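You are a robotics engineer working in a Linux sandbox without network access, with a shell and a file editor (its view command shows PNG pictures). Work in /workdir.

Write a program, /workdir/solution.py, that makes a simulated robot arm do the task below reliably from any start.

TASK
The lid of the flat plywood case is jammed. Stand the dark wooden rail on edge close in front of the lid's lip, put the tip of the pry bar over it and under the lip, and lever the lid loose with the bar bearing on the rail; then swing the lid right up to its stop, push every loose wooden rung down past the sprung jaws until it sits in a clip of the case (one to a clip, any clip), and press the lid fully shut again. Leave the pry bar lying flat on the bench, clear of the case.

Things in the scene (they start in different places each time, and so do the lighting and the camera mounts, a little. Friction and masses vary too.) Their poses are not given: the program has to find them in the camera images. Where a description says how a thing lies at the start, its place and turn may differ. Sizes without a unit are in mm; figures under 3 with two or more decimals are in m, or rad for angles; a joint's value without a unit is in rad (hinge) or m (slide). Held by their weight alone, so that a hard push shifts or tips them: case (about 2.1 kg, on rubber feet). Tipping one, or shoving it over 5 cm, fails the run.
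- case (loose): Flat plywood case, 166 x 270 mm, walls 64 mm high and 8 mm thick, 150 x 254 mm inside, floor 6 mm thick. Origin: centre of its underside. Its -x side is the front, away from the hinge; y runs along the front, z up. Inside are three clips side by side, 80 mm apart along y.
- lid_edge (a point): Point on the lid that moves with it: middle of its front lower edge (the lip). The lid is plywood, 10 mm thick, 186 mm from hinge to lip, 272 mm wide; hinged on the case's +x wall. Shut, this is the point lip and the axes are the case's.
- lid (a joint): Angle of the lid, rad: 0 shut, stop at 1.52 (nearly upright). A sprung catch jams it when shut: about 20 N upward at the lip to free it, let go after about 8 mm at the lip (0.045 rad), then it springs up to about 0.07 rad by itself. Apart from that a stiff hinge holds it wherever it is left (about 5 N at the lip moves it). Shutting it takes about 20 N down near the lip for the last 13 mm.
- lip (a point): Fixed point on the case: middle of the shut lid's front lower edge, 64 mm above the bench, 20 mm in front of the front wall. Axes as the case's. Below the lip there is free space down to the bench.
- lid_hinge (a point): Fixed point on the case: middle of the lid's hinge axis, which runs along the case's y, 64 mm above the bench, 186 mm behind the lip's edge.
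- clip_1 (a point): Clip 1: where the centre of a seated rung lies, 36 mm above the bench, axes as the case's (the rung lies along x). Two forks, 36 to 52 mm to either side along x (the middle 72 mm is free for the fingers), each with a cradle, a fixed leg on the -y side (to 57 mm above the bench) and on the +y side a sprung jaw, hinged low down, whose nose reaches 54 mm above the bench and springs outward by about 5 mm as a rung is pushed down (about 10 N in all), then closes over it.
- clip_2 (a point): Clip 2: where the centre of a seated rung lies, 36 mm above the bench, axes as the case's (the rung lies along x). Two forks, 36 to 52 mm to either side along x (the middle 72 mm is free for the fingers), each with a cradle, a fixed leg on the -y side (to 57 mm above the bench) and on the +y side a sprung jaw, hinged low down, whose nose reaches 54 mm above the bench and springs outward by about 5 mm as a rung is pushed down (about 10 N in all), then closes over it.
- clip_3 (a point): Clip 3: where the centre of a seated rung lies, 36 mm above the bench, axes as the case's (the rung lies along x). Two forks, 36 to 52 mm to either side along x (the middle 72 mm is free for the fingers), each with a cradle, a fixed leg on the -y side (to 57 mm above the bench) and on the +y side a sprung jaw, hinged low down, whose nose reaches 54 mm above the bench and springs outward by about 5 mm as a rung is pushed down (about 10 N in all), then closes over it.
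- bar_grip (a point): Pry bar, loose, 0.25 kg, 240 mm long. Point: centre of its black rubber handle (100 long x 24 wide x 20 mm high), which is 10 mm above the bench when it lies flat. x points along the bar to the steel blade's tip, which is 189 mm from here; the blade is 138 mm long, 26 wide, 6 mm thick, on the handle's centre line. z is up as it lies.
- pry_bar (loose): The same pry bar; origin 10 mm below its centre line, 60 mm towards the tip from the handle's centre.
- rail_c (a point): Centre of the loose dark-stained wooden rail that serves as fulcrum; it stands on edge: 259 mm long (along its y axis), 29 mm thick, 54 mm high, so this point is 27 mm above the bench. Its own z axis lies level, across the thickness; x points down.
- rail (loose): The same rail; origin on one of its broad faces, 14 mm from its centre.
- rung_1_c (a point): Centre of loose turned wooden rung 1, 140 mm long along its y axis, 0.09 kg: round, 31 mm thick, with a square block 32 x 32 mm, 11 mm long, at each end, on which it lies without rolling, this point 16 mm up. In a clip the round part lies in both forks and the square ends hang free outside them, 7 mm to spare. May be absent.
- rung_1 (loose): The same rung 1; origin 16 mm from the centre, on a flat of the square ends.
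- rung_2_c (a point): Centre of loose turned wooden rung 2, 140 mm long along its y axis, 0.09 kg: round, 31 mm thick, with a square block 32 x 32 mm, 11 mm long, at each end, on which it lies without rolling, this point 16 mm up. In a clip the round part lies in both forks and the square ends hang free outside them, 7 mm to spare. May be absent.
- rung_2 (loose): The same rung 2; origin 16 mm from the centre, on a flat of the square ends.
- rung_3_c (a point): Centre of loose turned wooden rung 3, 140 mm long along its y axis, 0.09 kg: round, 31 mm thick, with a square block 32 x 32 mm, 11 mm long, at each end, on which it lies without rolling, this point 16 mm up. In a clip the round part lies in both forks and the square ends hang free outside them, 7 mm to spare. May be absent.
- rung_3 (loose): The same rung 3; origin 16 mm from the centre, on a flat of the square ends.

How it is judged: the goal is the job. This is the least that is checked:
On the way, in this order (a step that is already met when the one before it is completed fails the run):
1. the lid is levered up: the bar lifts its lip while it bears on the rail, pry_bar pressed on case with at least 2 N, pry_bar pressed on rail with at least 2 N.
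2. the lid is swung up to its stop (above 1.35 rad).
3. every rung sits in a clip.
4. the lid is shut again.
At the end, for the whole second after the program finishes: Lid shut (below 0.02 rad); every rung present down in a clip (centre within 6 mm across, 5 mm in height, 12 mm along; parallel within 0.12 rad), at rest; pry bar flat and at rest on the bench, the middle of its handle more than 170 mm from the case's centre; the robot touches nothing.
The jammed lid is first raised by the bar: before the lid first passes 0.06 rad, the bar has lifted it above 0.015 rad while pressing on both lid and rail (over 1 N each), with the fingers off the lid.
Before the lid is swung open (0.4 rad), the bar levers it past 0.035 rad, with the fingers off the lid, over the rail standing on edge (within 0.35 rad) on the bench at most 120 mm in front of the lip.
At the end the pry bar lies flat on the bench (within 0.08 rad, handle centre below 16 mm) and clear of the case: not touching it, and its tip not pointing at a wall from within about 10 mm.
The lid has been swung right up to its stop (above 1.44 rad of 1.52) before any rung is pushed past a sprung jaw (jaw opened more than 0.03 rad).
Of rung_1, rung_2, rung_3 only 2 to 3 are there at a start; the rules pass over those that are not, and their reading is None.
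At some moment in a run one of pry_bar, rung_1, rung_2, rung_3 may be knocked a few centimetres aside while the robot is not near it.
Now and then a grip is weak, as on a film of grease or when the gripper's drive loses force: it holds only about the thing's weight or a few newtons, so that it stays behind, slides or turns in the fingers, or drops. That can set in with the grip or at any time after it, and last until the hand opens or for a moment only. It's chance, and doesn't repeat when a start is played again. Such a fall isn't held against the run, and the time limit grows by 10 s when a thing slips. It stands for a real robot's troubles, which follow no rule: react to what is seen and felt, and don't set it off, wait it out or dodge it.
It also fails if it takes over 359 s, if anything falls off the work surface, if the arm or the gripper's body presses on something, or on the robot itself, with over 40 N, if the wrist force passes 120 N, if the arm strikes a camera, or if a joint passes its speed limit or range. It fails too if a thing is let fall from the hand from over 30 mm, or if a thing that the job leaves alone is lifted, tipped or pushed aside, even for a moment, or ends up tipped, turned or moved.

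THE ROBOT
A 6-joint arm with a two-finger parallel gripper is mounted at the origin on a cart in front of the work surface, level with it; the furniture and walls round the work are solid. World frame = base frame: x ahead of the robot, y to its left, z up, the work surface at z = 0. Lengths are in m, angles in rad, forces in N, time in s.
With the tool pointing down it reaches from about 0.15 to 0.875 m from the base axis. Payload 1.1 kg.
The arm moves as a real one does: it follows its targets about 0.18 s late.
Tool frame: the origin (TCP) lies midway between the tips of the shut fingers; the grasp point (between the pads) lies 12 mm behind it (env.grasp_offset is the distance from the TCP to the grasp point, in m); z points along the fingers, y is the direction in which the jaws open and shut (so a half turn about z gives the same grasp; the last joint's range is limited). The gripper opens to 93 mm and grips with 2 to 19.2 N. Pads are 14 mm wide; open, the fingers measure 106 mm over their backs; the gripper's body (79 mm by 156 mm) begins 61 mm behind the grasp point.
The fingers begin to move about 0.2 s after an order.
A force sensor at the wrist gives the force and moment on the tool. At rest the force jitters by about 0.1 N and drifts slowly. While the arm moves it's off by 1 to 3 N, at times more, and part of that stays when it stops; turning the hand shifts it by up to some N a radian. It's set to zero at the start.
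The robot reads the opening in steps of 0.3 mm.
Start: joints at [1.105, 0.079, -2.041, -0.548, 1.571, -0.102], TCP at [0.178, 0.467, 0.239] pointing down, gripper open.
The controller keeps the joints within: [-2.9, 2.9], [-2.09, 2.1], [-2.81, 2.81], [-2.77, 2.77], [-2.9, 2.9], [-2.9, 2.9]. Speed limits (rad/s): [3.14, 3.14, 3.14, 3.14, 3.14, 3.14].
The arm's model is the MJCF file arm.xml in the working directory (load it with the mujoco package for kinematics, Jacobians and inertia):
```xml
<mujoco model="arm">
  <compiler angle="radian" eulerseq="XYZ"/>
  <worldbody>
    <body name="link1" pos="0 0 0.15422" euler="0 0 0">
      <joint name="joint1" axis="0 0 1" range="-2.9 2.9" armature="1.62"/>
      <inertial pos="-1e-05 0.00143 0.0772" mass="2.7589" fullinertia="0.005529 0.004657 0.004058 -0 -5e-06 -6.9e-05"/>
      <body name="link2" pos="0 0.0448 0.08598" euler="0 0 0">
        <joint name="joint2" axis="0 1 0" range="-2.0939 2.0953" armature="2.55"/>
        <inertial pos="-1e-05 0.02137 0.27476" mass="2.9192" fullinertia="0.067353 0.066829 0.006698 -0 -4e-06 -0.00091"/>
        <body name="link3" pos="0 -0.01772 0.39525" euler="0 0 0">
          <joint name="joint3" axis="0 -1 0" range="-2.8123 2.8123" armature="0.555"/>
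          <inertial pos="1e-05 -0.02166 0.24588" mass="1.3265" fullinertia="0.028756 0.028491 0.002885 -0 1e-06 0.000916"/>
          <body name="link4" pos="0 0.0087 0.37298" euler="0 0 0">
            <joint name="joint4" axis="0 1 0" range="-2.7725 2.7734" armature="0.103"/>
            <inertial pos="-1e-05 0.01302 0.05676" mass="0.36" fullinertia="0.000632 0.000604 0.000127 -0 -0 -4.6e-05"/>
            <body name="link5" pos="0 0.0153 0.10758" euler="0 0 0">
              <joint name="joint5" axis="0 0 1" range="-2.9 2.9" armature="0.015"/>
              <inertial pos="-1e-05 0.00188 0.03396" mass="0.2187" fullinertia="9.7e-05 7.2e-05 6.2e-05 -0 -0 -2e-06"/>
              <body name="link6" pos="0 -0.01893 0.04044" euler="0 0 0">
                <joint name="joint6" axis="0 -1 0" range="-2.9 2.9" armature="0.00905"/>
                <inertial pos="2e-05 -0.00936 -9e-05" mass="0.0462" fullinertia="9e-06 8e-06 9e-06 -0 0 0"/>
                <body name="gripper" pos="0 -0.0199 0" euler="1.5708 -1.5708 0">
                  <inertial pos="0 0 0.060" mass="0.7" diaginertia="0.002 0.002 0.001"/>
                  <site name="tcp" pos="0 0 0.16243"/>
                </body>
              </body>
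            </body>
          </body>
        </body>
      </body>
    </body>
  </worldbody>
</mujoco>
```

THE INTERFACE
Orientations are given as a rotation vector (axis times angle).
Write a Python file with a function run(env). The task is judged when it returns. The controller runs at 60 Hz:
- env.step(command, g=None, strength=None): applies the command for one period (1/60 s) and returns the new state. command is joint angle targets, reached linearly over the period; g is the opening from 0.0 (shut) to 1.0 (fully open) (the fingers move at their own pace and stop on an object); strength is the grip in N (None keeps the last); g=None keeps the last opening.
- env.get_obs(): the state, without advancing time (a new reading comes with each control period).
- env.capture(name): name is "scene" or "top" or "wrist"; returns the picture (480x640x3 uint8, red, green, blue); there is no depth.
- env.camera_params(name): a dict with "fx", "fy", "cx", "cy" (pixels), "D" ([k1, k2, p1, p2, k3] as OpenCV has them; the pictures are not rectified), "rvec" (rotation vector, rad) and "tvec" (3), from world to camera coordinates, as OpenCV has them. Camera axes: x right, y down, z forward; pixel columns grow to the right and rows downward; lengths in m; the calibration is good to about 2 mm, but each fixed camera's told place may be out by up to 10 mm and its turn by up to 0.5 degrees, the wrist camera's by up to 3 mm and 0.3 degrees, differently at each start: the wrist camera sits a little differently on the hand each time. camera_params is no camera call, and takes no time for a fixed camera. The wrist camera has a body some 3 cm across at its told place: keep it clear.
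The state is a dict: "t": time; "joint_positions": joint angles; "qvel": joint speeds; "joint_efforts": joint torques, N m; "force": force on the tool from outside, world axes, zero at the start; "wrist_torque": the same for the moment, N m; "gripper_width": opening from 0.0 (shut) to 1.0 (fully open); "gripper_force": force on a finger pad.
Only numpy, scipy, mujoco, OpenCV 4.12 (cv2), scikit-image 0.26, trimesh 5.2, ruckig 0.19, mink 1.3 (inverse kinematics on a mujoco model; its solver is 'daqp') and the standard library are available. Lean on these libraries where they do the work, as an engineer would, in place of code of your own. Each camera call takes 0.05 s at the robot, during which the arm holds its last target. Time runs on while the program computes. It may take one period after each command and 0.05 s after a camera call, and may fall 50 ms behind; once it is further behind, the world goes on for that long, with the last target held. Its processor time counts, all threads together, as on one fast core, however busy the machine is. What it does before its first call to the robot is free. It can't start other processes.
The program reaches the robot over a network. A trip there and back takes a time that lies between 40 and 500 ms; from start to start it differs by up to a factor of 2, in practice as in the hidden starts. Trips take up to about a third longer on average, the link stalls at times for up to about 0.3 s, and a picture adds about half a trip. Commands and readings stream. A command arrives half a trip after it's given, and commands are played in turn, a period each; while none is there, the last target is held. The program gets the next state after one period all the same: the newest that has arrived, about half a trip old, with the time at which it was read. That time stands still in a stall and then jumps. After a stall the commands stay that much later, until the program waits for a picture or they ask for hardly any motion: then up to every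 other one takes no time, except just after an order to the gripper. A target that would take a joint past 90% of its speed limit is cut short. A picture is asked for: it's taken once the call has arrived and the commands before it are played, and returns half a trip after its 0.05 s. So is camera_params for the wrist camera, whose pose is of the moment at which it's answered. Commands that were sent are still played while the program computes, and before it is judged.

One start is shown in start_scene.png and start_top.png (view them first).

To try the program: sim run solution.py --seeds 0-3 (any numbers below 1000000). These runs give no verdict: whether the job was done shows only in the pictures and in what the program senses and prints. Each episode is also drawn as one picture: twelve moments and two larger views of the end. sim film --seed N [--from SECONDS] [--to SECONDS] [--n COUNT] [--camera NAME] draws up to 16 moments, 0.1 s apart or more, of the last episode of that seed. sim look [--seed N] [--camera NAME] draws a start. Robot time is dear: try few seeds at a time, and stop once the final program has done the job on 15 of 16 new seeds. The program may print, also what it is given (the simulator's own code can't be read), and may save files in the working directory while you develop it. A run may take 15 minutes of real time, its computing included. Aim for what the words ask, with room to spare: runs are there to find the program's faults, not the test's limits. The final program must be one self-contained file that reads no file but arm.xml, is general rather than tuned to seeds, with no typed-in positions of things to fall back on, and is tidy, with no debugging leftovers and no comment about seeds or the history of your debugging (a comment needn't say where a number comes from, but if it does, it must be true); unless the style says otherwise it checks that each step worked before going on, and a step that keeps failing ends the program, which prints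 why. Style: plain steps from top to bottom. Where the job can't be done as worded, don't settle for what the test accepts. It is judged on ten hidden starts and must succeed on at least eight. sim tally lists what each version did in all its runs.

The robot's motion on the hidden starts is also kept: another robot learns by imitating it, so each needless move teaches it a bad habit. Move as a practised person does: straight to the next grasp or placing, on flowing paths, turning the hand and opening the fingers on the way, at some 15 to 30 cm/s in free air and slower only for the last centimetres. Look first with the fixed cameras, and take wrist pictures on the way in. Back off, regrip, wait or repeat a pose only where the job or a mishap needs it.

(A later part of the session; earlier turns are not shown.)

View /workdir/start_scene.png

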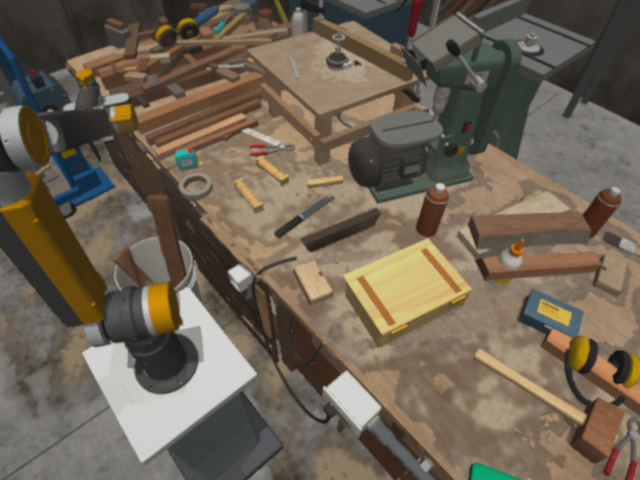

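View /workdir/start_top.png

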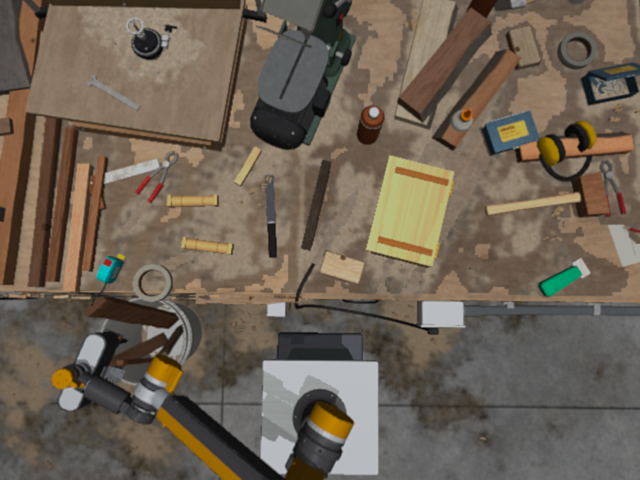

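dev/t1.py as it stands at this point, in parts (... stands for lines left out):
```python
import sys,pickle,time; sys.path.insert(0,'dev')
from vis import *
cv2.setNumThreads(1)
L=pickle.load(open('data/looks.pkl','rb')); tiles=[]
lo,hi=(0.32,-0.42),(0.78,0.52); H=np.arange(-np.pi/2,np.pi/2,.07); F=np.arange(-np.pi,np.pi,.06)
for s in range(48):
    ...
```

```bash
cd /workdir; cp solution.py dev/v1.py; cat > solution.py <<'E'
"""Lever the jammed lid of the case loose, clip the rungs into the case and shut it again.

A thing that lies on the bench has the pose (x, y, yaw). The hand has the pose (x, y, z, yaw, pitch): the
place of its TCP, the heading of its x axis (the camera's side) and its lean from pointing straight down.
A thing that may lie anyhow is described by its grasp: the pose of the hand that would hold it properly.
"""
import itertools
from collections import namedtuple

import cv2
import mink
import mujoco
import numpy as np
import ruckig
from scipy.interpolate import CubicSpline
from scipy.spatial.transform import Rotation

cv2.setNumThreads(1)


class Failure(Exception):
    """The job cannot go on."""


# ---------------------------------------------------------------- frames and shapes

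HINGE_X, LIP_X, WALL_TOP, LID_LENGTH, LID_TOP, LID_STOP = 0.083, -0.103, 0.064, 0.186, 0.074, 1.52
CLIPS_Y, CLIP_Z = (-0.08, 0.0, 0.08), 0.036
RAIL_HALF, RAIL_TOP, RUNG_Z, BAR_TIP, BLADE_UNDERSIDE = 0.0145, 0.054, 0.016, 0.189, 0.007
FINGERTIP_HALF = 0.007


def turn(yaw, pitch=0.0):
    c, s, cp, sp = np.cos(yaw), np.sin(yaw), np.cos(pitch), np.sin(pitch)
    return np.array([[c * cp, -s, c * sp], [s * cp, c, s * sp], [-sp, 0, cp]])


def world(pose, points):
    return np.asarray(points, float) @ turn(pose[2]).T + [pose[0], pose[1], 0]


def local(pose, points):
    return (np.asarray(points, float) - [pose[0], pose[1], 0]) @ turn(pose[2])


def beside(pose, x, y, yaw=0.0):
    return np.r_[world(pose, [x, y, 0])[:2], pose[2] + yaw]


def hand_at(pose, x, y, z, yaw=0.0, pitch=0.0):
    return np.r_[world(pose, [x, y, z]), pose[2] + yaw, pitch]


def at_height(hand, z):
    return np.r_[hand[:2], z, hand[3:]]


def nearest_turn(yaw, to, period=np.pi):
    return to + (yaw - to + period / 2) % period - period / 2


def box(xs, ys, zs):
    return np.array(list(itertools.product(xs, ys, zs)), float)


def rod(xs, radius, z):
    return np.array([(x, radius * np.cos(a), z + radius * np.sin(a)) for x in xs for a in np.arange(16) * np.pi / 8])


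def on_lid(angle, points):
    """Points given from the hinge in the lid's axes, in the case's frame."""
    return np.asarray(points, float) @ turn(0, angle).T + [HINGE_X, 0, WALL_TOP]


# parts: convex solids, and plan: rectangles seen from above at the height z, each with the colour feature
# in which it stands out. grip: where the TCP holds it, with the hand at this lean and the fingers this far
# apart. view: how far ahead and how high the TCP is for a wrist picture that shows all of it.
Shape = namedtuple("Shape", "parts plan z grip lean width view", defaults=(None,) * 4)
RAIL = Shape([("dark", box((-0.1295, 0.1295), (-RAIL_HALF, RAIL_HALF), (0, RAIL_TOP)))],
             [("dark", (-0.1295, 0.1295), (-RAIL_HALF, RAIL_HALF))], RAIL_TOP,
             grip=(0, 0, 0.032), lean=0.0, width=0.029, view=(0.015, 0.19))
BAR = Shape([("dark", box((-0.049, 0.047), (-0.012, 0.012), (0.013, 0.018))),
             ("steel", box((0.053, BAR_TIP), (-0.0128, 0.0128), (BLADE_UNDERSIDE, 0.013)))],
            [("dark", (-0.050, 0.047), (-0.012, 0.012)), ("steel", (0.051, BAR_TIP), (-0.013, 0.013))], 0.014,
            grip=(0.035, 0, 0.003), lean=0.0, width=0.024, view=(0.08, 0.15))  # held near its centre of mass
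OFFCUT = Shape([("any", box((-0.0555, 0.0555), (-0.032, 0.032), (0.031, 0.032)))],
               [("any", (-0.0555, 0.0555), (-0.032, 0.032))], 0.032)


def rung_shape(feature):
    """A rung. The hand's lean keeps the wrist away from the raised lid."""
    ends = [box(xs, (-0.016, 0.016), (0, 0.032)) for xs in ((-0.070, -0.059), (0.059, 0.070))]
    return Shape([(feature, solid) for solid in (rod((-0.059, 0.059), 0.0155, RUNG_Z), *ends)],
                 [(feature, (-0.070, 0.070), (-0.0155, 0.0155))], 0.022,
                 grip=(-0.002, 0, 0.005), lean=0.18, width=0.031, view=(0.015, 0.12))


RUNG, RUNG_BY_TINT = rung_shape("yellow"), rung_shape("rung")  # only its own tint tells it from the plywood


def case_shape(angle):
    lid = on_lid(angle, box((-LID_LENGTH, 0), (-0.136, 0.136), (0, LID_TOP - WALL_TOP)))
    return Shape([("yellow", box((-HINGE_X, HINGE_X), (-0.135, 0.135), (0, WALL_TOP))), ("yellow", lid)],
                 [("yellow", (LIP_X, HINGE_X), (-0.136, 0.136))], LID_TOP)


def placed(shape):
    """The solids of a shape as a function of its pose on the bench."""
    return lambda pose: [(feature, world(pose, solid)) for feature, solid in shape.parts]


def held(shape):
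    """The solids of a shape as a function of its grasp."""
    return lambda grasp: [(feature, (solid - shape.grip) @ turn(grasp[3], grasp[4] - shape.lean).T + grasp[:3])
                          for feature, solid in shape.parts]


def grasp_of(shape, pose, lift=0.0):
    return hand_at(pose, *np.add(shape.grip, [0, 0, lift]), 0, shape.lean)


def pose_of(shape, grasp):
    return beside(grasp[[0, 1, 3]], -shape.grip[0], 0)


def finger_tips(half):
    """The pads and the tapered fingers behind them in the tool frame, the pads at half to either side."""
    pad = box((-0.0068, 0.007), (half, half + 0.003), (-0.0025, -0.043))
    back = np.vstack([box((-0.004, 0.007), (half + 0.003, half + 0.0058), (-0.003,)),
                      box((-0.004, 0.007), (half + 0.003, half + 0.0076), (-0.036,))])
    return [part * [1, side, 1] for part in (pad, back) for side in (-1, 1)]


def finger_covers(half, tips):
    """Solids in the tool frame that cover the fingers in a wrist picture, with a margin."""
    parts = [np.vstack([box((-0.008, 0.007), (half, half + 0.012), (-0.033,)),
                        box((-0.008, 0.007), (half - 0.001, half + 0.018), (-0.070,))]),
             box((0.0, 0.007), (half, half + 0.07), (-0.060, -0.08))]
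    if tips:
        parts.append(box((-0.008, 0.008), (half - 0.001, half + 0.008), (0.0, -0.036)))
    return [part * [1, side, 1] for part in parts for side in (-1, 1)]


# ---------------------------------------------------------------- seeing

SEARCHED = np.array([0.30, -0.42]), np.array([0.80, 0.54])  # corners of the part of the bench within reach
HALF_TURN, FULL_TURN = np.arange(-np.pi / 2, np.pi / 2, 0.07), np.arange(-np.pi, np.pi, 0.07)


def sample(image, pixels):
    pixels = pixels.astype(np.float32)
    return cv2.remap(image, pixels[..., 0], pixels[..., 1], cv2.INTER_LINEAR)


class View:
    """An undistorted picture, its camera, and colour features scaled so that a clear step is 1 or more."""

    def __init__(self, image, params, axes, centre, hidden=()):
        self.K = np.array([[params["fx"], 0, params["cx"]], [0, params["fy"], params["cy"]], [0, 0, 1]])
        self.axes, self.centre = axes, centre
        self.image = cv2.undistort(image, self.K, np.asarray(params["D"]))
        r, g, b = cv2.split(cv2.GaussianBlur(self.image.astype(np.float32), (0, 0), 0.7) + 8)
        self.tints = cv2.merge([cv2.log(r / g), cv2.log(g / b)])  # hardly changed by shadows
        self.features = {"yellow": self.tints[..., 1] / 0.07, "steel": cv2.log(b / r) / 0.15,
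                         "dark": cv2.log(r + g + b + 45) / -0.24}
        self.valid = np.zeros(r.shape, np.uint8)
        self.valid[3:-3, 3:-3] = 1
        self.hide(hidden)

    def hide(self, solids):
        for solid in solids:
            cv2.fillConvexPoly(self.valid, cv2.convexHull(self.project(solid).astype(np.int32)), 0)

    def project(self, points):
        p = (np.asarray(points) - self.centre) @ self.axes @ self.K.T
        return p[..., :2] / np.maximum(p[..., 2:], 0.01)

    def grid(self, low, counts, cell, z):
        """The pixels of a level grid of points."""
        x, y = np.meshgrid(*(low[k] + cell * np.arange(counts[k]) for k in (0, 1)), indexing="ij")
        return self.project(np.stack([x, y, np.full_like(x, z)], -1))

    def tint(self, points):
        pixels = self.project(points)[None]
        return np.median(sample(self.tints, pixels)[sample(self.valid, pixels) > 0], 0)

    def add_feature(self, name, tint, against):
        step = (tint - against).astype(np.float32)
        self.features[name] = cv2.GaussianBlur(self.tints @ (2 * step / (step @ step)), (0, 0), 0.8)


def contrast(feature, step):
    """Strength of an outline, given step(name): inside less outside in the named feature."""
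    return np.maximum(2 * np.abs(step("dark")), np.abs(step("yellow"))) if feature == "any" else step(feature)


def search(view, shape, low, high, yaws, count=1, cell=0.003, unseen=0.0):
    """The likeliest poses of a shape between two corners, by the contrast across its plan outline."""
    features, pairs = [], []
    for (feature, *spans), axis in itertools.product(shape.plan, (0, 1)):
        start, end = spans[1 - axis]
        for along in np.linspace(start, end, int(np.clip((end - start) / 0.025, 3, 6)) + 2)[1:-1]:
            for edge, outward in zip(spans[axis], (-0.004, 0.004)):
                pair = np.zeros((2, 3))
                pair[:, 1 - axis], pair[:, axis] = along, (edge - outward, edge + outward)
                features.append(feature)
                pairs.append(pair)
    pad = int(np.linalg.norm(pairs, axis=2).max() / cell) + 3
    nx, ny = ((high - low) / cell).astype(int)
    pixels = view.grid(low - pad * cell, (nx + 2 * pad, ny + 2 * pad), cell, shape.z)
    valid = cv2.erode(sample(view.valid, pixels), np.ones((5, 5))) > 0
    flat = {name: cv2.GaussianBlur(sample(image, pixels), (0, 0), 0.002 / cell) for name, image in view.features.items()}
    steps, best, best_yaw = {}, np.full((nx, ny), -np.inf, np.float32), np.zeros((nx, ny))
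    for yaw in yaws:
        score = np.zeros((nx, ny), np.float32)
        for feature, ((i, j, _), (k, m, _)) in zip(features, np.rint(pairs @ turn(yaw).T / cell).astype(int)):
            key = feature, i - k, j - m
            if key not in steps:
                step = contrast(feature, lambda name: flat[name] - np.roll(flat[name], key[1:], (0, 1)))
                steps[key] = np.where(valid, np.tanh(0.7 * step), np.float32(unseen))
            score += steps[key][pad + i:pad + i + nx, pad + j:pad + j + ny]
        best_yaw[score > best] = yaw
        best = np.maximum(best, score)
    poses = []
    for _ in range(count):
        i, j = np.unravel_index(best.argmax(), best.shape)
        poses.append(np.array([low[0] + i * cell, low[1] + j * cell, best_yaw[i, j]]))
        cv2.circle(best, (int(j), int(i)), int(0.03 / cell), -np.inf, -1)
    return poses


def silhouette(view, parts, spacing):
    """Points on the outline of convex parts: feature, the two vertices, the share between them, the normal."""
    pixels = [view.project(vertices).astype(np.float32) for _, vertices in parts]
    hulls = [cv2.convexHull(p, returnPoints=False).ravel() for p in pixels]
    rows, first = [], 0
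    for i, (feature, vertices) in enumerate(parts):
        others = [pixels[j][hulls[j]] for j in range(len(parts)) if j != i]
        for a, b in zip(hulls[i], np.roll(hulls[i], -1)):
            edge, length = pixels[i][b] - pixels[i][a], np.linalg.norm(vertices[b] - vertices[a])
            if np.hypot(*edge) < 4 or length < 0.008:
                continue
            normal = np.array([edge[1], -edge[0]]) / np.hypot(*edge)
            for share in np.linspace(0, 1, max(int(length / spacing), 5 if length > 0.02 else 1) + 2)[1:-1]:
                outside = (pixels[i][a] + share * edge + 1.5 * normal).tolist()
                if all(cv2.pointPolygonTest(other, outside, False) < 0 for other in others):
                    rows.append((feature, first + a, first + b, share, normal))
        first += len(vertices)
    return [np.array(column) for column in zip(*rows)]


def edge_offsets(view, features, pixels, normals, span):
    """How far along each normal the picture's edge lies, and how sure that is."""
    offsets = np.arange(-span, span + 0.01, 0.5)
    inner, outer = (pixels[:, None] + (offsets[:, None] + side) * normals[:, None] for side in (-1.5, 1.5))
    strength = np.zeros(inner.shape[:2])
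    for feature in set(features):
        step = contrast(feature, lambda name: sample(view.features[name], inner) - sample(view.features[name], outer))
        strength[features == feature] = step[features == feature]
    strength *= sample(view.valid, inner) * sample(view.valid, outer)
    best = np.argmax(np.cbrt(strength) * (1 - 0.2 * (offsets / span) ** 2), 1)
    peak = strength[np.arange(len(best)), best]
    mass = (np.maximum(strength - 0.6 * peak[:, None], 0) + 1e-9) * (np.abs(offsets - offsets[best, None]) <= 1.5)
    return mass @ offsets / mass.sum(1), np.clip(2 * peak - 0.6, 0, 1)


def fit(view, model, guess, reach=0.006, spacing=0.006, angles=(2,)):
    """Move the outline of model(x) onto the picture's edges. Returns x and the share of the outline that agrees.

    The entries of x listed in `angles` are angles, the others lengths.
    """
    x = np.array(guess, float)
    damping = np.diag([200.0 if k in angles else 4e4 for k in range(len(x))])
    for part in (1, 0.6, 0.3, 0.15):
        features, a, b, share, normals = silhouette(view, model(x), spacing)

        def points(y):
            vertices = np.vstack([v for _, v in model(y)])
            return vertices[a] + share[:, None] * (vertices[b] - vertices[a])

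        pixels = view.project(points(x))
        seen = sample(view.valid, pixels[None])[0] > 0
        if seen.sum() < 12:
            return x, 0.0
        scale = view.K[0, 0] / np.median((points(x)[seen] - view.centre) @ view.axes[:, 2])
        span = max(part * reach * scale, 2.5)
        slopes = np.stack([((view.project(points(x + 1e-4 * e)) - pixels) * normals).sum(1) / 1e-4
                           for e in np.eye(len(x))], 1)
        error, weight = edge_offsets(view, features, pixels, normals, span)
        change = np.zeros(len(x))
        for soft in span * np.array([2, 1, 0.5, 0.3, 0.3]):
            weighted = slopes.T * (seen * weight / (1 + ((error - slopes @ change) / soft) ** 2))
            change = np.linalg.solve(weighted @ slopes + damping, weighted @ error)
        x += change
    return x, np.mean((weight * (np.abs(error - slopes @ change) < max(1.0, 0.0012 * scale)))[seen])


def clearest(fits):
    return max(fits, key=lambda result: result[1])


def find(view, shape, yaws, count=1, least=0.5):
    """The poses of the things of a shape on the bench, the clearest first."""
    fits = [fit(view, placed(shape), pose) for pose in search(view, shape, *SEARCHED, yaws, count)]
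    poses = []
    for pose, agreement in sorted(fits, key=lambda result: -result[1]):
        if agreement >= least and all(np.linalg.norm(pose[:2] - other[:2]) > 0.028 for other in poses):
            poses.append(pose)
    return poses


def find_near(view, shape, guess):
    """The pose of a thing that lies on the bench near a guess in a wrist picture, or None."""
    start, = search(view, shape, guess[:2] - 0.05, guess[:2] + 0.05, guess[2] + np.linspace(-0.6, 0.6, 41), 1, 0.002, 0.4)
    pose, agreement = fit(view, placed(shape), start)
    return pose if agreement > 0.62 else None


def fit_grasp(view, shape, guesses):
    """The grasp of a thing that may lie raised or tilted, or None."""
    grasp, _ = clearest([fit(view, held(shape), guess, 0.01, angles=(3, 4)) for guess in guesses])
    grasp, agreement = fit(view, held(shape), grasp, 0.004, angles=(3, 4))
    return grasp if agreement > 0.62 and grasp[2] > shape.grip[2] - 0.012 else None


def find_fallen(view, shape, place):
    """The grasp of a thing that has fallen somewhere round a place in a wrist picture, or None."""
    guesses = []
    for lift in (0.0, 0.025, 0.05):
        for pose in search(view, shape._replace(z=shape.z + lift), place - 0.13, place + 0.13, FULL_TURN, 2, 0.003, 0.3):
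            guesses += [grasp_of(shape, pose, lift) + [0, 0, 0, 0, pitch] for pitch in ((-0.3, 0, 0.3) if lift else (0,))]
    return fit_grasp(view, shape, guesses)


def fit_case(view, case, angle, reach):
    """The case's pose and the lid's angle."""
    x, agreement = fit(view, lambda x: placed(case_shape(x[3]))(x[:3]), [*case, angle], reach, angles=(2, 3))
    if agreement < 0.4:
        raise Failure("the case is not where it was")
    return x[:3], x[3]


# ---------------------------------------------------------------- the robot

PERIOD, FULL_OPENING, GRIP_FORCE = 1 / 60, 0.093, 19.2
FAST, SLOW = 0.28, 0.08

# to: a pose, or several to curve through. The next leg starts `blend` before this one ends.
# The fingers are ordered to `opening` as the leg starts.
Leg = namedtuple("Leg", "to speed blend opening", defaults=(FAST, 0.0, None))


def progress(length, speed):
    """The distance covered after each period of a jerk-limited move."""
    task, path = ruckig.InputParameter(1), ruckig.Trajectory(1)
    task.current_position, task.target_position = [0.0], [length]
    task.max_velocity, task.max_acceleration, task.max_jerk = [speed], [1.0], [7.0]
    ruckig.Ruckig(1).calculate(task, path)
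    times = np.minimum(np.arange(PERIOD, path.duration + PERIOD, PERIOD), path.duration)
    return np.array([path.at_time(t)[0][0] for t in times])


def trajectory(here, legs):
    """A pose for each period of the overlapping legs, and the orders to the fingers by period."""
    poses, orders, start = here[None], {}, 0
    for leg in legs:
        if leg.opening is not None:
            orders[start] = leg.opening
        knots = np.vstack([here, leg.to])
        steps = np.diff(knots, axis=0)
        steps = np.maximum(np.linalg.norm(steps[:, :3], axis=1), 0.16 * np.linalg.norm(steps[:, 3:], axis=1))
        if steps.sum() < 1e-4:
            continue
        distinct, covered = np.r_[True, steps > 1e-6], progress(steps.sum(), leg.speed)
        moved = CubicSpline(np.r_[0, steps.cumsum()][distinct], knots[distinct])(covered) - here
        poses = np.pad(poses, ((0, max(start + len(moved) - len(poses), 0)), (0, 0)), "edge")
        poses[start:] += np.pad(moved, ((0, len(poses) - start - len(moved)), (0, 0)), "edge")
        here, start = knots[-1], start + np.searchsorted(covered, steps.sum() - leg.blend - 1e-6) + 1
    return poses, orders


def camera_pose(params):
    axes = Rotation.from_rotvec(params["rvec"]).as_matrix().T
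    return axes, -axes @ params["tvec"]


class Robot:
    def __init__(self, env):
        model = mujoco.MjModel.from_xml_path("arm.xml")
        self.wanted, self.actual = mink.Configuration(model), mink.Configuration(model)
        self.task = mink.FrameTask("tcp", "site", position_cost=1.0, orientation_cost=0.3)
        self.env, self.state = env, env.get_obs()
        self.wanted.update(self.state["joint_positions"])
        place, axes = self.tool()
        self.start = self.pose = np.r_[place, np.arctan2(axes[1, 0], axes[0, 0]), 0.0]
        self.opening = FULL_OPENING
        self.camera_shifts = {"top": np.zeros(3), "scene": np.zeros(3)}
        self.wrist = env.camera_params("wrist")
        camera_axes, centre = camera_pose(self.wrist)
        self.mount_axes, self.mount_place = axes.T @ camera_axes, axes.T @ (centre - place)

    def tool(self):
        """The TCP's measured place and axes."""
        self.actual.update(self.state["joint_positions"])
        frame = self.actual.get_transform_frame_to_world("tcp", "site")
        return frame.translation(), frame.rotation().as_matrix()

    @property
    def width(self):
        return self.state["gripper_width"] * FULL_OPENING

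    @property
    def load(self):
        return np.linalg.norm(self.state["force"])

    def holds(self, shape):
        return abs(self.width - shape.width) < 0.005

    def send(self, pose):
        axes = turn(pose[3], pose[4]) * [1, -1, -1]
        self.task.set_target(mink.SE3.from_rotation_and_translation(mink.SO3.from_matrix(axes), pose[:3]))
        for _ in range(2):
            self.wanted.integrate_inplace(mink.solve_ik(self.wanted, [self.task], 1.0, "daqp", 1e-8), 1.0)
        self.pose = pose
        self.state = self.env.step(self.wanted.q, self.opening / FULL_OPENING, GRIP_FORCE)

    def wait(self, seconds, until=lambda: False):
        for _ in range(round(seconds / PERIOD)):
            self.send(self.pose)
            if until():
                break

    def go(self, *legs, holding=None, limit=35.0, settle=0.0):
        """Run through the legs in one flowing move and stay for `settle` seconds.

        Stops and returns False if the wrist's load passes the limit or the thing that is held is lost.
        """
        poses, orders = trajectory(self.pose, legs)
        poses = np.pad(poses, ((0, round(settle / PERIOD)), (0, 0)), "edge")
        limit = max(limit, self.load + 10)
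        for k, pose in enumerate(poses):
            self.opening = orders.get(k, self.opening)
            self.send(pose)
            if self.load > limit:
                for easing in np.linspace(pose, np.r_[self.tool()[0], pose[3:]], 9)[1:]:
                    self.send(easing)
                return False
            if holding and not self.holds(holding):
                for share in np.linspace(1, 0, 12):
                    self.send(self.pose + share * (pose - poses[max(k - 1, 0)]))
                return False
        return True

    def move(self, *legs):
        """A move through free air."""
        if not self.go(*legs):
            raise Failure("the hand ran into something")

    def grasp(self, shape):
        self.opening = 0.0
        self.wait(2.0, lambda: self.state["gripper_force"] > 1.0 or self.width < shape.width - 0.008)
        return self.holds(shape)

    def release(self, shape):
        self.opening = shape.width + 0.014
        self.wait(2.0, lambda: self.width > shape.width + 0.006)

    def look(self, name):
        image, params = self.env.capture(name), self.env.camera_params(name)
        axes, centre = camera_pose(params)
        return View(image, params, axes, centre + self.camera_shifts[name])

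    def look_close(self, settle=0.25, hide_tips=True):
        """A wrist picture, taken once the arm has caught up with its target."""
        self.wait(settle)
        for _ in range(4):
            image, self.state = self.env.capture("wrist"), self.env.get_obs()
            if np.abs(self.state["qvel"]).max() < 0.05:
                break
        place, axes = self.tool()
        covers = [part @ axes.T + place for part in finger_covers(self.width / 2, hide_tips)]
        return View(image, self.wrist, axes @ self.mount_axes, place + axes @ self.mount_place, covers)

    def calibrate_wrist_camera(self):
        """Correct the camera's place on the hand by where it sees the fingers."""
        view, (place, axes) = self.look_close(0.0, hide_tips=False), self.tool()
        tips = finger_tips(self.width / 2)
        offset, agreement = fit(view, lambda x: [("dark", (part + x) @ axes.T + place) for part in tips],
                                np.zeros(3), 0.005, 0.002, angles=())
        if agreement > 0.6:
            self.mount_place -= offset

    def slip(self, view, shape):
        """How far the held thing has slid forward and up in the fingers and how far it has turned, or None."""
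        hand = np.r_[self.tool()[0], self.pose[3:]]
        grasp = fit_grasp(view, shape, [hand])
        if grasp is None or not self.holds(shape):
            return None
        forward, _, up = (grasp - hand)[:3] @ turn(hand[3])
        return forward, up, grasp[4] - hand[4]


# ---------------------------------------------------------------- the lie of the bench

RAIL_GAP = 0.047  # from the lip to the middle of the rail
Plan = namedtuple("Plan", "y skew slide")  # where on the lip to pry, the bar's heading, the rail's shift from the bar


def find_case(top, rail):
    """The shut case, its front being the long side nearer to the rail."""
    pose, = search(top, case_shape(0), *SEARCHED, HALF_TURN, cell=0.004)
    if local(pose, [*rail[:2], 0])[0] > 0:
        pose = beside(pose, LIP_X + HINGE_X, 0, np.pi)
    pose[2] = nearest_turn(pose[2], 0, 2 * np.pi)
    pose, agreement = fit(top, placed(case_shape(0)), pose, 0.01)
    if agreement < 0.5:
        raise Failure("the top camera does not show the case")
    return pose


def find_offcut(top, scene, case):
    """The pale offcut that lies about in front of the case. It hardly stands out, so both cameras have a say."""
    middle = world(case, [LIP_X - 0.1, 0, 0])[:2]
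    poses = search(top, OFFCUT, np.maximum(middle - 0.24, SEARCHED[0]), middle + [0.2, 0.14], HALF_TURN, 6)
    fits = [fit(top, placed(OFFCUT), pose) for pose in poses]
    return clearest([(pose, agreement + fit(scene, placed(OFFCUT), pose)[1]) for pose, agreement in fits])[0]


def lid_patch(case):
    return world(case, box(np.linspace(-0.095, -0.08, 4), np.linspace(-0.13, 0.13, 27), (LID_TOP,)))


class Room:
    """How far each place on the bench is from the nearest dark or yellow thing or the offcut, some left out."""
    CELL = 0.003

    def __init__(self, top, case, offcut, left_out):
        self.low = SEARCHED[0] - 0.12
        pixels = top.grid(self.low, ((SEARCHED[1] + 0.12 - self.low) / self.CELL).astype(int), self.CELL, 0.02)
        dark, yellow = sample(top.features["dark"], pixels), sample(top.tints, pixels)[..., 1]
        plywood = np.median(sample(top.tints, top.project(lid_patch(case))[None])[..., 1])
        taken = ((dark > np.median(dark) + 2.4) | (yellow > (np.median(yellow) + plywood) / 2)).astype(np.uint8)
        cover = np.zeros_like(top.valid)
        for solid in left_out:
            cv2.fillConvexPoly(cover, cv2.convexHull(np.rint(top.project(solid)).astype(np.int32)), 1)
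        taken[sample(cv2.dilate(cover, np.ones((7, 7))), pixels) > 0] = 0
        taken = cv2.morphologyEx(taken, cv2.MORPH_OPEN, np.ones((5, 5)))
        cv2.fillConvexPoly(taken, cv2.convexHull(self.cells(placed(OFFCUT)(offcut)[0][1]).astype(np.int32)), 1)
        outside, inside = (cv2.distanceTransform(mask, cv2.DIST_L2, 5) for mask in (1 - taken, taken))
        self.distance = self.CELL * (outside - inside)

    def cells(self, points):
        return ((points[..., :2] - self.low) / self.CELL)[..., ::-1]

    def least(self, points):
        """The least room in each row of points."""
        return sample(self.distance, self.cells(points)).min(1)


def plan_lever(case, for_rail, for_bar):
    """Where to stand the rail and to pry: as near to the lip's middle and as square as the other things allow."""
    plans = box(np.linspace(-0.1, 0.1, 21), np.linspace(-0.3, 0.3, 7), np.linspace(-0.1, 0.1, 41))
    y, skew, slide = plans.T[..., None]

    def in_case(ahead, aside):
        x = LIP_X + ahead * np.cos(skew) - aside * np.sin(skew)
        return np.stack([x, y + ahead * np.sin(skew) + aside * np.cos(skew), 0 * x], -1)

    rail, handle = in_case(-RAIL_GAP, slide + np.linspace(-0.12, 0.12, 13)), in_case(np.linspace(-0.225, -0.09, 8), 0)
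    rooms = np.stack([for_rail.least(world(case, rail)) - RAIL_HALF, for_bar.least(world(case, handle)) - 0.018,
                      LIP_X - RAIL_HALF - rail[..., 0].max(1)])
    cost = 2000 * (np.maximum(0.022 - rooms, 0) ** 2).sum(0) + (np.abs(y) + np.abs(y + slide) + np.abs(skew))[:, 0]
    if rooms[:, cost.argmin()].min() < 0.003:
        raise Failure("there is no room for the rail in front of the lip")
    return Plan(*plans[cost.argmin()])


class Bench:
    """What is known of the things on the bench, at first from the fixed cameras."""

    def __init__(self, top, scene):
        rails, bars, self.rungs = find(top, RAIL, HALF_TURN), find(top, BAR, FULL_TURN), find(top, RUNG, HALF_TURN, 4, 0.85)
        if not (rails and bars and 2 <= len(self.rungs) <= len(CLIPS_Y)):
            raise Failure("the top camera does not show the rail, the bar and two or three rungs")
        self.rail, self.bar, self.case = rails[0], bars[0], find_case(top, rails[0])
        scene.centre = scene.centre + np.r_[(self.case - fit(scene, placed(case_shape(0)), self.case, 0.025)[0])[:2], 0]
        case, rail, bar = ([solid for _, solid in placed(shape)(pose)]
                           for shape, pose in ((case_shape(0), self.case), (RAIL, self.rail), (BAR, self.bar)))
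        top.hide([1.08 * solid - 0.08 * solid.mean(0) for solid in case + rail + bar])
        offcut = find_offcut(top, scene, self.case)
        self.room = Room(top, self.case, offcut, case + rail)
        self.plan = plan_lever(self.case, self.room, Room(top, self.case, offcut, case + rail + bar))
        self.scene_shift = scene.centre
        self.plywood_tint = self.rung_tint = None
        self.filled = []

    def shift(self, shift):
        self.room.low = self.room.low + shift
        for pose in (self.case, self.bar, *self.rungs):
            pose[:2] += shift

    def pry_frame(self):
        return beside(self.case, LIP_X, self.plan.y, self.plan.skew)

    def rail_place(self):
        return beside(self.pry_frame(), -RAIL_GAP, self.plan.slide, nearest_turn(self.case[2] + np.pi / 2, 0) - self.case[2])

    def clip_grasp(self, y, z=CLIP_Z):
        """The hand's pose with a rung's centre at this height over a clip, the camera away from the lid."""
        return grasp_of(RUNG, beside(self.case, 0, y, np.pi), z - RUNG_Z)

    def for_rungs(self, view):
        """Ready a wrist picture for finding a loose rung in it, even against the plywood."""
        view.add_feature("rung", self.rung_tint, self.plywood_tint)
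        view.hide([solid for y in self.filled for _, solid in held(RUNG)(self.clip_grasp(y))])
        return view


# ---------------------------------------------------------------- handling things

TRIES = 5


def rise(robot, z, blend=0.03):
    return Leg(at_height(robot.pose, max(z, robot.pose[2])), blend=blend)


def descent(to, z=0.04):
    """The legs that come straight down from z above a pose and arrive slowly."""
    return Leg(at_height(to, to[2] + z), blend=0.03), Leg(at_height(to, to[2] + 0.012), blend=0.012), Leg(to, SLOW)


def viewpoint(shape, pose, lift=0.0):
    return hand_at(pose, shape.view[0], 0, shape.view[1] + lift, 0, shape.lean)


def come_over(robot, shape, guess, *way):
    """Move over a thing on the bench, which may have been knocked. Returns its pose, or None, and the picture."""
    for _ in range(3):
        robot.move(*way, Leg(viewpoint(shape, guess), opening=shape.width + 0.018))
        view, way = robot.look_close(), ()
        pose = find_near(view, shape, guess)
        if pose is None or (np.linalg.norm(pose[:2] - guess[:2]) < 0.025 and abs(pose[2] - guess[2]) < 0.3):
            break
        guess = pose
    return pose, view


def take(robot, shape, grasp):
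    """Reach down to a thing and grip it."""
    robot.opening = shape.width + 0.018
    legs = descent(grasp) if robot.pose[2] > grasp[2] + 0.04 else [Leg(grasp, SLOW)]
    return robot.go(*legs, limit=15.0, settle=0.08) and robot.grasp(shape)


def lay_down(robot, shape, grasp, *way):
    """Put the held thing down on the bench and let go. Tells whether it stayed in the fingers until then."""
    arrived = robot.go(*way, *descent(grasp + [0, 0, 0.0005, 0, 0], 0.07), holding=shape, limit=12.0, settle=0.15)
    if not arrived and robot.holds(shape) and robot.tool()[0][2] > 0.03:
        raise Failure("something is in the way of laying a thing down")
    robot.release(shape)
    return arrived


def hunt(robot, bench, shape, place):
    """Find the bar or a rung after a mishap: round the given place, else anywhere. Returns its grasp."""
    rung = shape is not BAR
    heading = bench.case[2] + np.pi if rung else robot.pose[3]

    def look_from(hand):
        behind = local(bench.case, hand[:3])[0] + 0.02
        if behind > 0 and abs(local(bench.case, hand[:3])[1]) < 0.25:
            hand[:3] -= turn(bench.case[2]) @ [behind, 0, 0]  # keep clear of the raised lid
        robot.move(rise(robot, 0.12), Leg(hand))
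        return bench.for_rungs(robot.look_close()) if rung else robot.look_close()

    def look_round(spot):
        robot.move(rise(robot, robot.pose[2] + 0.05 * (robot.pose[2] < 0.1), 0))
        robot.opening = FULL_OPENING
        grasp = find_fallen(look_from(hand_at([*spot, heading], 0.04, 0, 0.2, 0, shape.lean)), shape, spot)
        if grasp is not None:
            yaw = nearest_turn(grasp[3], heading) if rung else nearest_turn(grasp[3], 0, 2 * np.pi)
            if rung and np.cos(yaw - grasp[3]) < 0:
                grasp[4] = 2 * shape.lean - grasp[4]
            grasp[3] = yaw
            grasp = fit_grasp(look_from(viewpoint(shape, pose_of(shape, grasp), grasp[2] - shape.grip[2])), shape, [grasp])
        return grasp

    def spots():
        yield place[:2]
        robot.move(Leg(robot.start))
        for pose in find(robot.look("top"), RUNG if rung else BAR, FULL_TURN, 4, 0.6):
            yield pose[:2]
        yield bench.case[:2]

    for spot in spots():
        grasp = look_round(spot)
        if grasp is not None:
            flat = grasp[2] < shape.grip[2] + 0.006 and abs(grasp[4] - shape.lean) < 0.06
            return grasp_of(shape, pose_of(shape, grasp)) if flat else at_height(grasp, max(grasp[2], shape.grip[2]))
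    raise Failure("a rung is lost" if rung else "the pry bar is lost")


# ---------------------------------------------------------------- step 1: stand the rail before the lip

def rail_route(room, rail, place):
    """The poses to carry the rail through and how high: just over the bench if there is a free way, so it cannot fall far."""
    def least_room(poses):
        return room.least(np.array([world(pose, box(np.linspace(-0.12, 0.12, 13), (0,), (0,))) for pose in poses])).min()

    needed = min(RAIL_HALF + 0.012, least_room([rail, place]) - 0.002)
    for swerve in (0.0, 0.02, 0.04, 0.06):
        poses = [beside(rail + share * (place - rail), swerve * np.sin(np.pi * share), 0) for share in np.linspace(0, 1, 13)]
        if least_room(poses) > needed:
            return poses[2::2], 0.010
    return [place], 0.045


def stands_right(bench):
    error = local(bench.rail_place(), [*bench.rail[:2], 0])
    return abs(error[0]) < 0.012 and abs(error[1]) < 0.007 and abs(bench.rail[2] - bench.rail_place()[2]) < 0.08


def stand_rail(robot, bench):
    for attempt in range(TRIES):
        rail, view = come_over(robot, RAIL, bench.rail, rise(robot, 0.1))
        if rail is None:
            raise Failure("the rail is not standing where it was")
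        if attempt == 0:
            bench.shift((rail - bench.rail)[:2])
            robot.camera_shifts["top"][:2] = (rail - bench.rail)[:2]
        bench.rail, place = rail, bench.rail_place()
        if attempt > 0 and stands_right(bench):
            bench.see_lip(view)
            return
        if not take(robot, RAIL, grasp_of(RAIL, rail)):
            robot.release(RAIL)
            continue
        route, lift = rail_route(bench.room, rail, place)
        carried = robot.go(Leg(grasp_of(RAIL, rail, lift), blend=0.007), Leg([grasp_of(RAIL, p, lift) for p in route], blend=0.015),
                           Leg(grasp_of(RAIL, place), SLOW), holding=RAIL, limit=12.0, settle=0.3)
        robot.release(RAIL)
        bench.rail = pose_of(RAIL, robot.pose)
        if carried:
            view = robot.look_close(0.0)
            bench.rail, agreement = fit(view, placed(RAIL), place)
            bench.see_lip(view)
            if agreement > 0.5 and stands_right(bench):
                return
    raise Failure("the rail cannot be stood in front of the lip")


# ---------------------------------------------------------------- step 2: lever the lid loose

BITE, STROKE = 0.013, 0.27  # how far the tip goes under the lip, and how far the bar is tilted


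def lever_pose(bench, forward, tilt, back=0.0, up=0.0):
    """The hand's pose with the blade bearing on the rail, its tip tilted up and drawn back along its length."""
    frame = bench.pry_frame()
    a, b = local(frame, world(bench.rail, box((-0.1, 0.1), (0,), (0,))))
    outer_edge = a[0] - a[1] * (b[0] - a[0]) / (b[1] - a[1]) - RAIL_HALF
    from_edge = [BITE - outer_edge - BAR_TIP + BAR.grip[0] - forward - back, 0, BAR.grip[2] - BLADE_UNDERSIDE]
    x, _, z = turn(0, -tilt) @ from_edge + [outer_edge, 0, RAIL_TOP + up + 2 * RAIL_HALF * max(-tilt, 0)]
    return hand_at(frame, x, 0, z, 0, -tilt)


def lift_bar(grasp):
    """The legs that lift the bar level, drawing it back first, and further if it leans, as it may under the lip."""
    back = np.r_[turn(grasp[3]) @ [-0.04 if grasp[4] < -0.1 else -0.008, 0, 0.012], 0, 0]
    return Leg(grasp + back, blend=0.012), Leg(np.r_[(grasp + back)[:2], 0.085, grasp[3], 0], blend=0.03)


def pry(robot, bench, grasp):
    """Bring the bar to the rail and, if it sits well in the fingers, lever. Returns the legs that lead away."""
    if not robot.go(*lift_bar(grasp), Leg(lever_pose(bench, 0, 0, 0.035, 0.032)), holding=BAR):
        return [rise(robot, 0.1)]
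    slip = robot.slip(robot.look_close(), BAR)
    print('bar slip', np.array(slip))
    if slip is None or abs(slip[0]) > 0.012 or abs(slip[1]) > 0.006 or abs(slip[1] - 0.15 * slip[2]) > 0.006:
        return [rise(robot, 0.11)]

    def at(*args):
        return lever_pose(bench, slip[0], *args)

    robot.go(Leg(at(-0.1, 0.028, 0.002), 0.15, 0.008), Leg(at(-0.1, 0, 0.002), SLOW, 0.004),
             Leg([at(tilt) for tilt in np.linspace(0, STROKE, 4)], 0.045), holding=BAR, settle=0.15)
    return [Leg(at(0), 0.12, 0.012), Leg(at(0, 0.032, 0.004), 0.12, 0.014), Leg(at(0, 0.04, 0.035), blend=0.025)]


def lever_lid(robot, bench):
    pose, _ = come_over(robot, BAR, bench.bar, rise(robot, 0.1, 0.04))
    grasp = hunt(robot, bench, BAR, bench.bar) if pose is None else grasp_of(BAR, pose)
    home, loose = pose_of(BAR, grasp), False
    for _ in range(TRIES):
        laid = False
        if take(robot, BAR, grasp):
            way = lift_bar(grasp) if loose else pry(robot, bench, grasp)
            laid = robot.holds(BAR) and lay_down(robot, BAR, grasp_of(BAR, home), *way)
        robot.release(BAR)
        pose, agreement = fit(robot.look_close(0.0), placed(BAR), home) if laid else (None, 0)
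        print('bar laid', agreement)
        grasp = grasp_of(BAR, pose) if agreement > 0.6 else hunt(robot, bench, BAR, robot.tool()[0])
        angle = fit_case(robot.look("scene"), bench.case, 0.07, 0.025)[1]
        print('lid', angle)
        loose = angle > 0.07
        if loose and grasp[4] == 0 and np.linalg.norm(pose_of(BAR, grasp)[:2] - home[:2]) < 0.04:
            return
    raise Failure("the pry bar cannot be laid down" if loose else "the lid does not come loose")


# ---------------------------------------------------------------- step 3: swing the lid up

def lifting_pose(case, angle):
    """The hand's pose with the shut fingertips under the lip of the lid at this angle, beside its catch."""
    lean = np.interp(angle, (0.7, LID_STOP), (0.9, 0.5))
    slope = max(np.pi / 2 - lean - angle, 0)
    corner = on_lid(angle, [0.013 * np.cos(slope) - LID_LENGTH, -0.04, -0.013 * np.sin(slope)])
    return hand_at(case, *(corner - FINGERTIP_HALF * np.array([np.cos(lean), 0, np.sin(lean)])), np.pi, lean)


def swing_lid_up(robot, bench):
    """Leaves the hand over the first rung, out of the top camera's way, and returns the picture taken there."""
    angle = 0.07
    for _ in range(3):
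        under, back = lifting_pose(bench.case, angle - 0.04), np.r_[turn(bench.case[2]) @ [-0.8, 0, 0.6], 0, 0]
        arc = [lifting_pose(bench.case, a) for a in np.linspace(min(angle + 0.03, 1.4), 1.4, 14)]
        robot.go(rise(robot, 0.09, 0.04), Leg(under + 0.07 * back, blend=0.035, opening=0.0), Leg(under + 0.025 * back, blend=0.018),
                 Leg(under, SLOW, 0.003), Leg(arc, 0.16, 0.01), Leg(lifting_pose(bench.case, LID_STOP + 0.01), 0.06), limit=25.0, settle=0.15)
        seen = approach_rung(robot, bench, Leg(robot.pose + 0.05 * back * [1, 1, 0.3, 0, 0], blend=0.035))
        bench.case, angle = fit_case(robot.look("top"), bench.case, LID_STOP, 0.02)
        print('lid', angle)
        if angle > LID_STOP - 0.05:
            return seen
    raise Failure("the lid does not go up to its stop")


# ---------------------------------------------------------------- step 4: clip the rungs in

HOVER = 0.11  # the height of a carried rung's centre


def approach_rung(robot, bench, *way):
    """Move over the next rung. Returns its grasp, or None if it is not there."""
    guess = np.r_[bench.rungs[0][:2], nearest_turn(bench.rungs[0][2], bench.case[2] + np.pi)]
    pose, view = come_over(robot, RUNG, guess, *way)
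    if pose is not None:
        bench.rungs.sort(key=lambda other: np.linalg.norm(other[:2] - pose[:2]))
        bench.rung_tint = view.tint(world(pose, box(np.linspace(-0.05, 0.05, 21), (-0.005, 0, 0.005), (0.028,))))
        return grasp_of(RUNG, pose)
    return None


def over_clip(bench, y, grasp, height):
    """Whether a rung lies along a clip, at most this far above its seat."""
    seat = bench.clip_grasp(y)
    along, across, up = (grasp - seat)[:3] @ turn(seat[3])
    return abs(along) < 0.008 and abs(across) < 0.005 and up < height and np.abs(grasp - seat)[3:].max() < 0.09


def carry_rung(robot, bench, y, grasp, home):
    """Bring the rung over its clip. Returns how it has slid in the fingers, or None if it is no longer held."""
    lifted = grasp_of(RUNG, pose_of(RUNG, grasp), max(HOVER - RUNG_Z, grasp[2] + 0.03))
    if robot.go(Leg(lifted, blend=0.05 if grasp[2] < 0.02 else 0.01), Leg(bench.clip_grasp(y, HOVER)), holding=RUNG, limit=20.0):
        view = bench.for_rungs(robot.look_close())
        slip = robot.slip(view, RUNG_BY_TINT)
        print('rung slip', np.array(slip))
        if slip is not None and abs(slip[0]) < 0.015 and abs(slip[1]) < 0.008 and abs(slip[2]) < 0.12:
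            view.hide([solid for _, solid in held(RUNG)(robot.pose)])
            case, agreement = fit(view, placed(case_shape(LID_STOP)), bench.case, 0.01)
            print('case', case - bench.case, agreement)
            if agreement < 0.5:
                raise Failure("the case is not where it was")
            bench.case = case
            return slip
    if robot.holds(RUNG):
        lay_down(robot, RUNG, home, rise(robot, 0.14), Leg(at_height(home, 0.14), blend=0.05))
    return None


def push_rung(robot, bench, y, slip):
    """Push the rung past the jaw and let go. Returns its grasp as it then lies, or None if it is not at the clip."""
    offset = np.r_[turn(bench.case[2] + np.pi) @ [slip[0], 0, slip[1]], 0, 0]
    above = bench.clip_grasp(y, CLIP_Z + 0.036) - offset
    legs = [Leg(above, blend=0.01)] if robot.pose[2] > above[2] else []
    robot.go(*legs, Leg(bench.clip_grasp(y, CLIP_Z - 0.001) - offset, 0.045), holding=RUNG, limit=28.0, settle=0.2)
    robot.release(RUNG)
    view = bench.for_rungs(robot.look_close(0.0))
    view.hide([world(bench.case, box((-HINGE_X, -0.074), (-0.135, 0.135), (0.05, WALL_TOP)))])
    return fit_grasp(view, RUNG_BY_TINT, [bench.clip_grasp(y, CLIP_Z + up) for up in (0, 0.014, 0.028)])


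def clip_rung(robot, bench, y, grasp):
    if grasp is None:
        grasp = hunt(robot, bench, RUNG if bench.rung_tint is None else RUNG_BY_TINT, bench.rungs[0])
    home = grasp
    for _ in range(TRIES):
        slip = None
        if take(robot, RUNG, grasp):
            slip = (0, 0, 0) if over_clip(bench, y, grasp, 0.035) else carry_rung(robot, bench, y, grasp, home)
        grasp = None if slip is None else push_rung(robot, bench, y, slip)
        print('seat', None if grasp is None else grasp - bench.clip_grasp(y))
        if grasp is None or not over_clip(bench, y, grasp, 0.035):
            place = robot.tool()[0]
            robot.release(RUNG)
            grasp = hunt(robot, bench, RUNG_BY_TINT, place)
        if over_clip(bench, y, grasp, 0.006):
            bench.filled.append(y)
            del bench.rungs[0]
            return
    raise Failure("a rung does not go into its clip")


# ---------------------------------------------------------------- step 5: shut the lid

def pressing_pose(case, angle, sink=0.0):
    """The hand's pose with the shut fingertips on the lid at this angle, over the front wall."""
    x, y, z = on_lid(angle, [0.022 - LID_LENGTH, 0, LID_TOP - WALL_TOP - sink])
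    return hand_at(case, x + FINGERTIP_HALF * min(angle / 0.3, 1), y, z, np.pi)


def shut_lid(robot, bench):
    angle = LID_STOP
    for _ in range(3):
        case = bench.case
        behind = pressing_pose(case, angle, -0.012)
        arc = [pressing_pose(case, a) for a in np.linspace(max(angle - 0.07, 0.1), 0.1, 14)]
        over = [Leg(hand_at(case, 0, 0, 0.275, np.pi), blend=0.035, opening=0.0), Leg(at_height(behind, 0.272), blend=0.018)]
        robot.go(rise(robot, 0.11, 0.04), *(over if angle > 0.5 else []), Leg(behind, 0.18, 0.01), Leg(arc, 0.18, 0.01),
                 Leg(pressing_pose(case, 0, 0.002), 0.04), settle=0.4)
        for sink in np.arange(0.004, 0.0121, 0.002):
            if robot.tool()[0][2] < LID_TOP + 0.001 or robot.load > 35:
                break
            robot.go(Leg(pressing_pose(case, 0, sink), 0.04), limit=45.0, settle=0.35)
        print('pressed', robot.tool()[0][2], robot.state['force'])
        robot.move(Leg(hand_at(case, -0.05, 0, 0.18, np.pi)))
        bench.case, angle = fit_case(robot.look_close(), case, 0.0, 0.012)
        print('lid', angle)
        if angle < 0.015:
            return
    raise Failure("the lid does not shut")


def run(env):
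    robot = Robot(env)
    try:
        robot.calibrate_wrist_camera()
        bench = Bench(robot.look("top"), robot.look("scene"))
        print(bench.plan, bench.case, len(bench.rungs))
        stand_rail(robot, bench)
        lever_lid(robot, bench)
        grasp = swing_lid_up(robot, bench)
        for y in CLIPS_Y[:len(bench.rungs)]:
            if bench.filled:
                grasp = approach_rung(robot, bench, rise(robot, HOVER))
            clip_rung(robot, bench, y, grasp)
        shut_lid(robot, bench)
        print(f"Done: {len(bench.filled)} rungs are clipped in and the lid is shut.")
    except Failure as reason:
        print(f"Stopped: {reason}.")
E
python - <<'E'
s=open('/workdir/solution.py').read()
s=s.replace("        self.scene_shift = scene.centre\n","")
s=s.replace('''    def pry_frame(self):''','''    def see_lip(self, view):
        """Refine the shut case's pose from a wrist picture that shows its lip, and note the plywood's tint."""
        case, agreement = fit(view, placed(case_shape(0)), self.case, 0.012)
        print('lip', case - self.case, agreement, self.rail - self.rail_place())
        if agreement < 0.5:
            raise Failure("the case is not where it was")
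        self.case, self.plywood_tint = case, view.tint(lid_patch(case))

    def pry_frame(self):''')
open('/workdir/solution.py','w').write(s)
E
cat > dev/t10.py <<'E'
from lib import *
d=load(0); b=Bench(view(d,1),view(d,2)); b.shift(np.array([-.007,0])); b.see_lip(view(d,4))
v=view(d,12); pose=find_near(v,RUNG,np.r_[b.rungs[0][:2],nearest_turn(b.rungs[0][2],1.4)]); 
if pose is None: pose=find_near(v,RUNG,np.r_[b.rungs[1][:2],nearest_turn(b.rungs[1][2],1.4)])
b.rung_tint=v.tint(world(pose, box(np.linspace(-0.05, 0.05, 21), (-0.005, 0, 0.005), (0.028,)))); print(b.rung_tint,b.plywood_tint)
ims=[]
for i,y,z in ((14,-.08,.11),(15,-.08,.036),(18,0,.11),(19,0,.036)):
    v=b.for_rungs(view(d,i))
    if z>.1: b.case=fit(v,placed(case_shape(LID_STOP)),b.case,.01)[0]
    else: v.hide([world(b.case, box((-HINGE_X, -0.074), (-0.135, 0.135), (0.05, WALL_TOP)))])
    t=time.time(); g=fit_grasp(v,RUNG_BY_TINT,[b.clip_grasp(y,z+u) for u in (0,.014,.028)]); print(g-b.clip_grasp(y,z),fit(v,held(RUNG_BY_TINT),g,angles=(3,4))[1],time.time()-t); ims.append(draw(v,held(RUNG)(g)))
for i,p in ((20,b.case[:2]),(16,b.rungs[1][:2])):
    v=b.for_rungs(view(d,i)); t=time.time(); g=find_fallen(v,RUNG_BY_TINT,p); print(g,time.time()-t); ims.append(draw(v,held(RUNG)(g)))
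tile(ims)
print(fit_grasp(view(d,6),BAR,[[l for l in d['log'] if l[2]['t']<14.5][-1][0]])-[l for l in d['log'] if l[2]['t']<14.5][-1][0])
for i in (2,10,11): print(fit_case(view(d,i),b.case,.07,.025))
print(find_fallen(view(d,5),BAR,b.bar[:2]))
L=pickle.load(open('data/looks.pkl','rb'))
def mk(k): im,c=L[k]; return View(im,c,*camera_pose(c))
for s in range(48):
    try:
        b=Bench(mk(('top',s)),mk(('scene',s))); r,l=rail_route(b.room,b.rail,b.rail_place()); print(s,len(b.rungs),np.array(b.plan),l,round(r[len(r)//2-1][0]-(b.rail[0]+b.rail_place()[0])/2,3),round(fit_case(mk(('scene',s)),b.case,.07,.025)[1],3))
    except Failure as e: print(s,e)
E
python dev/t10.py
```

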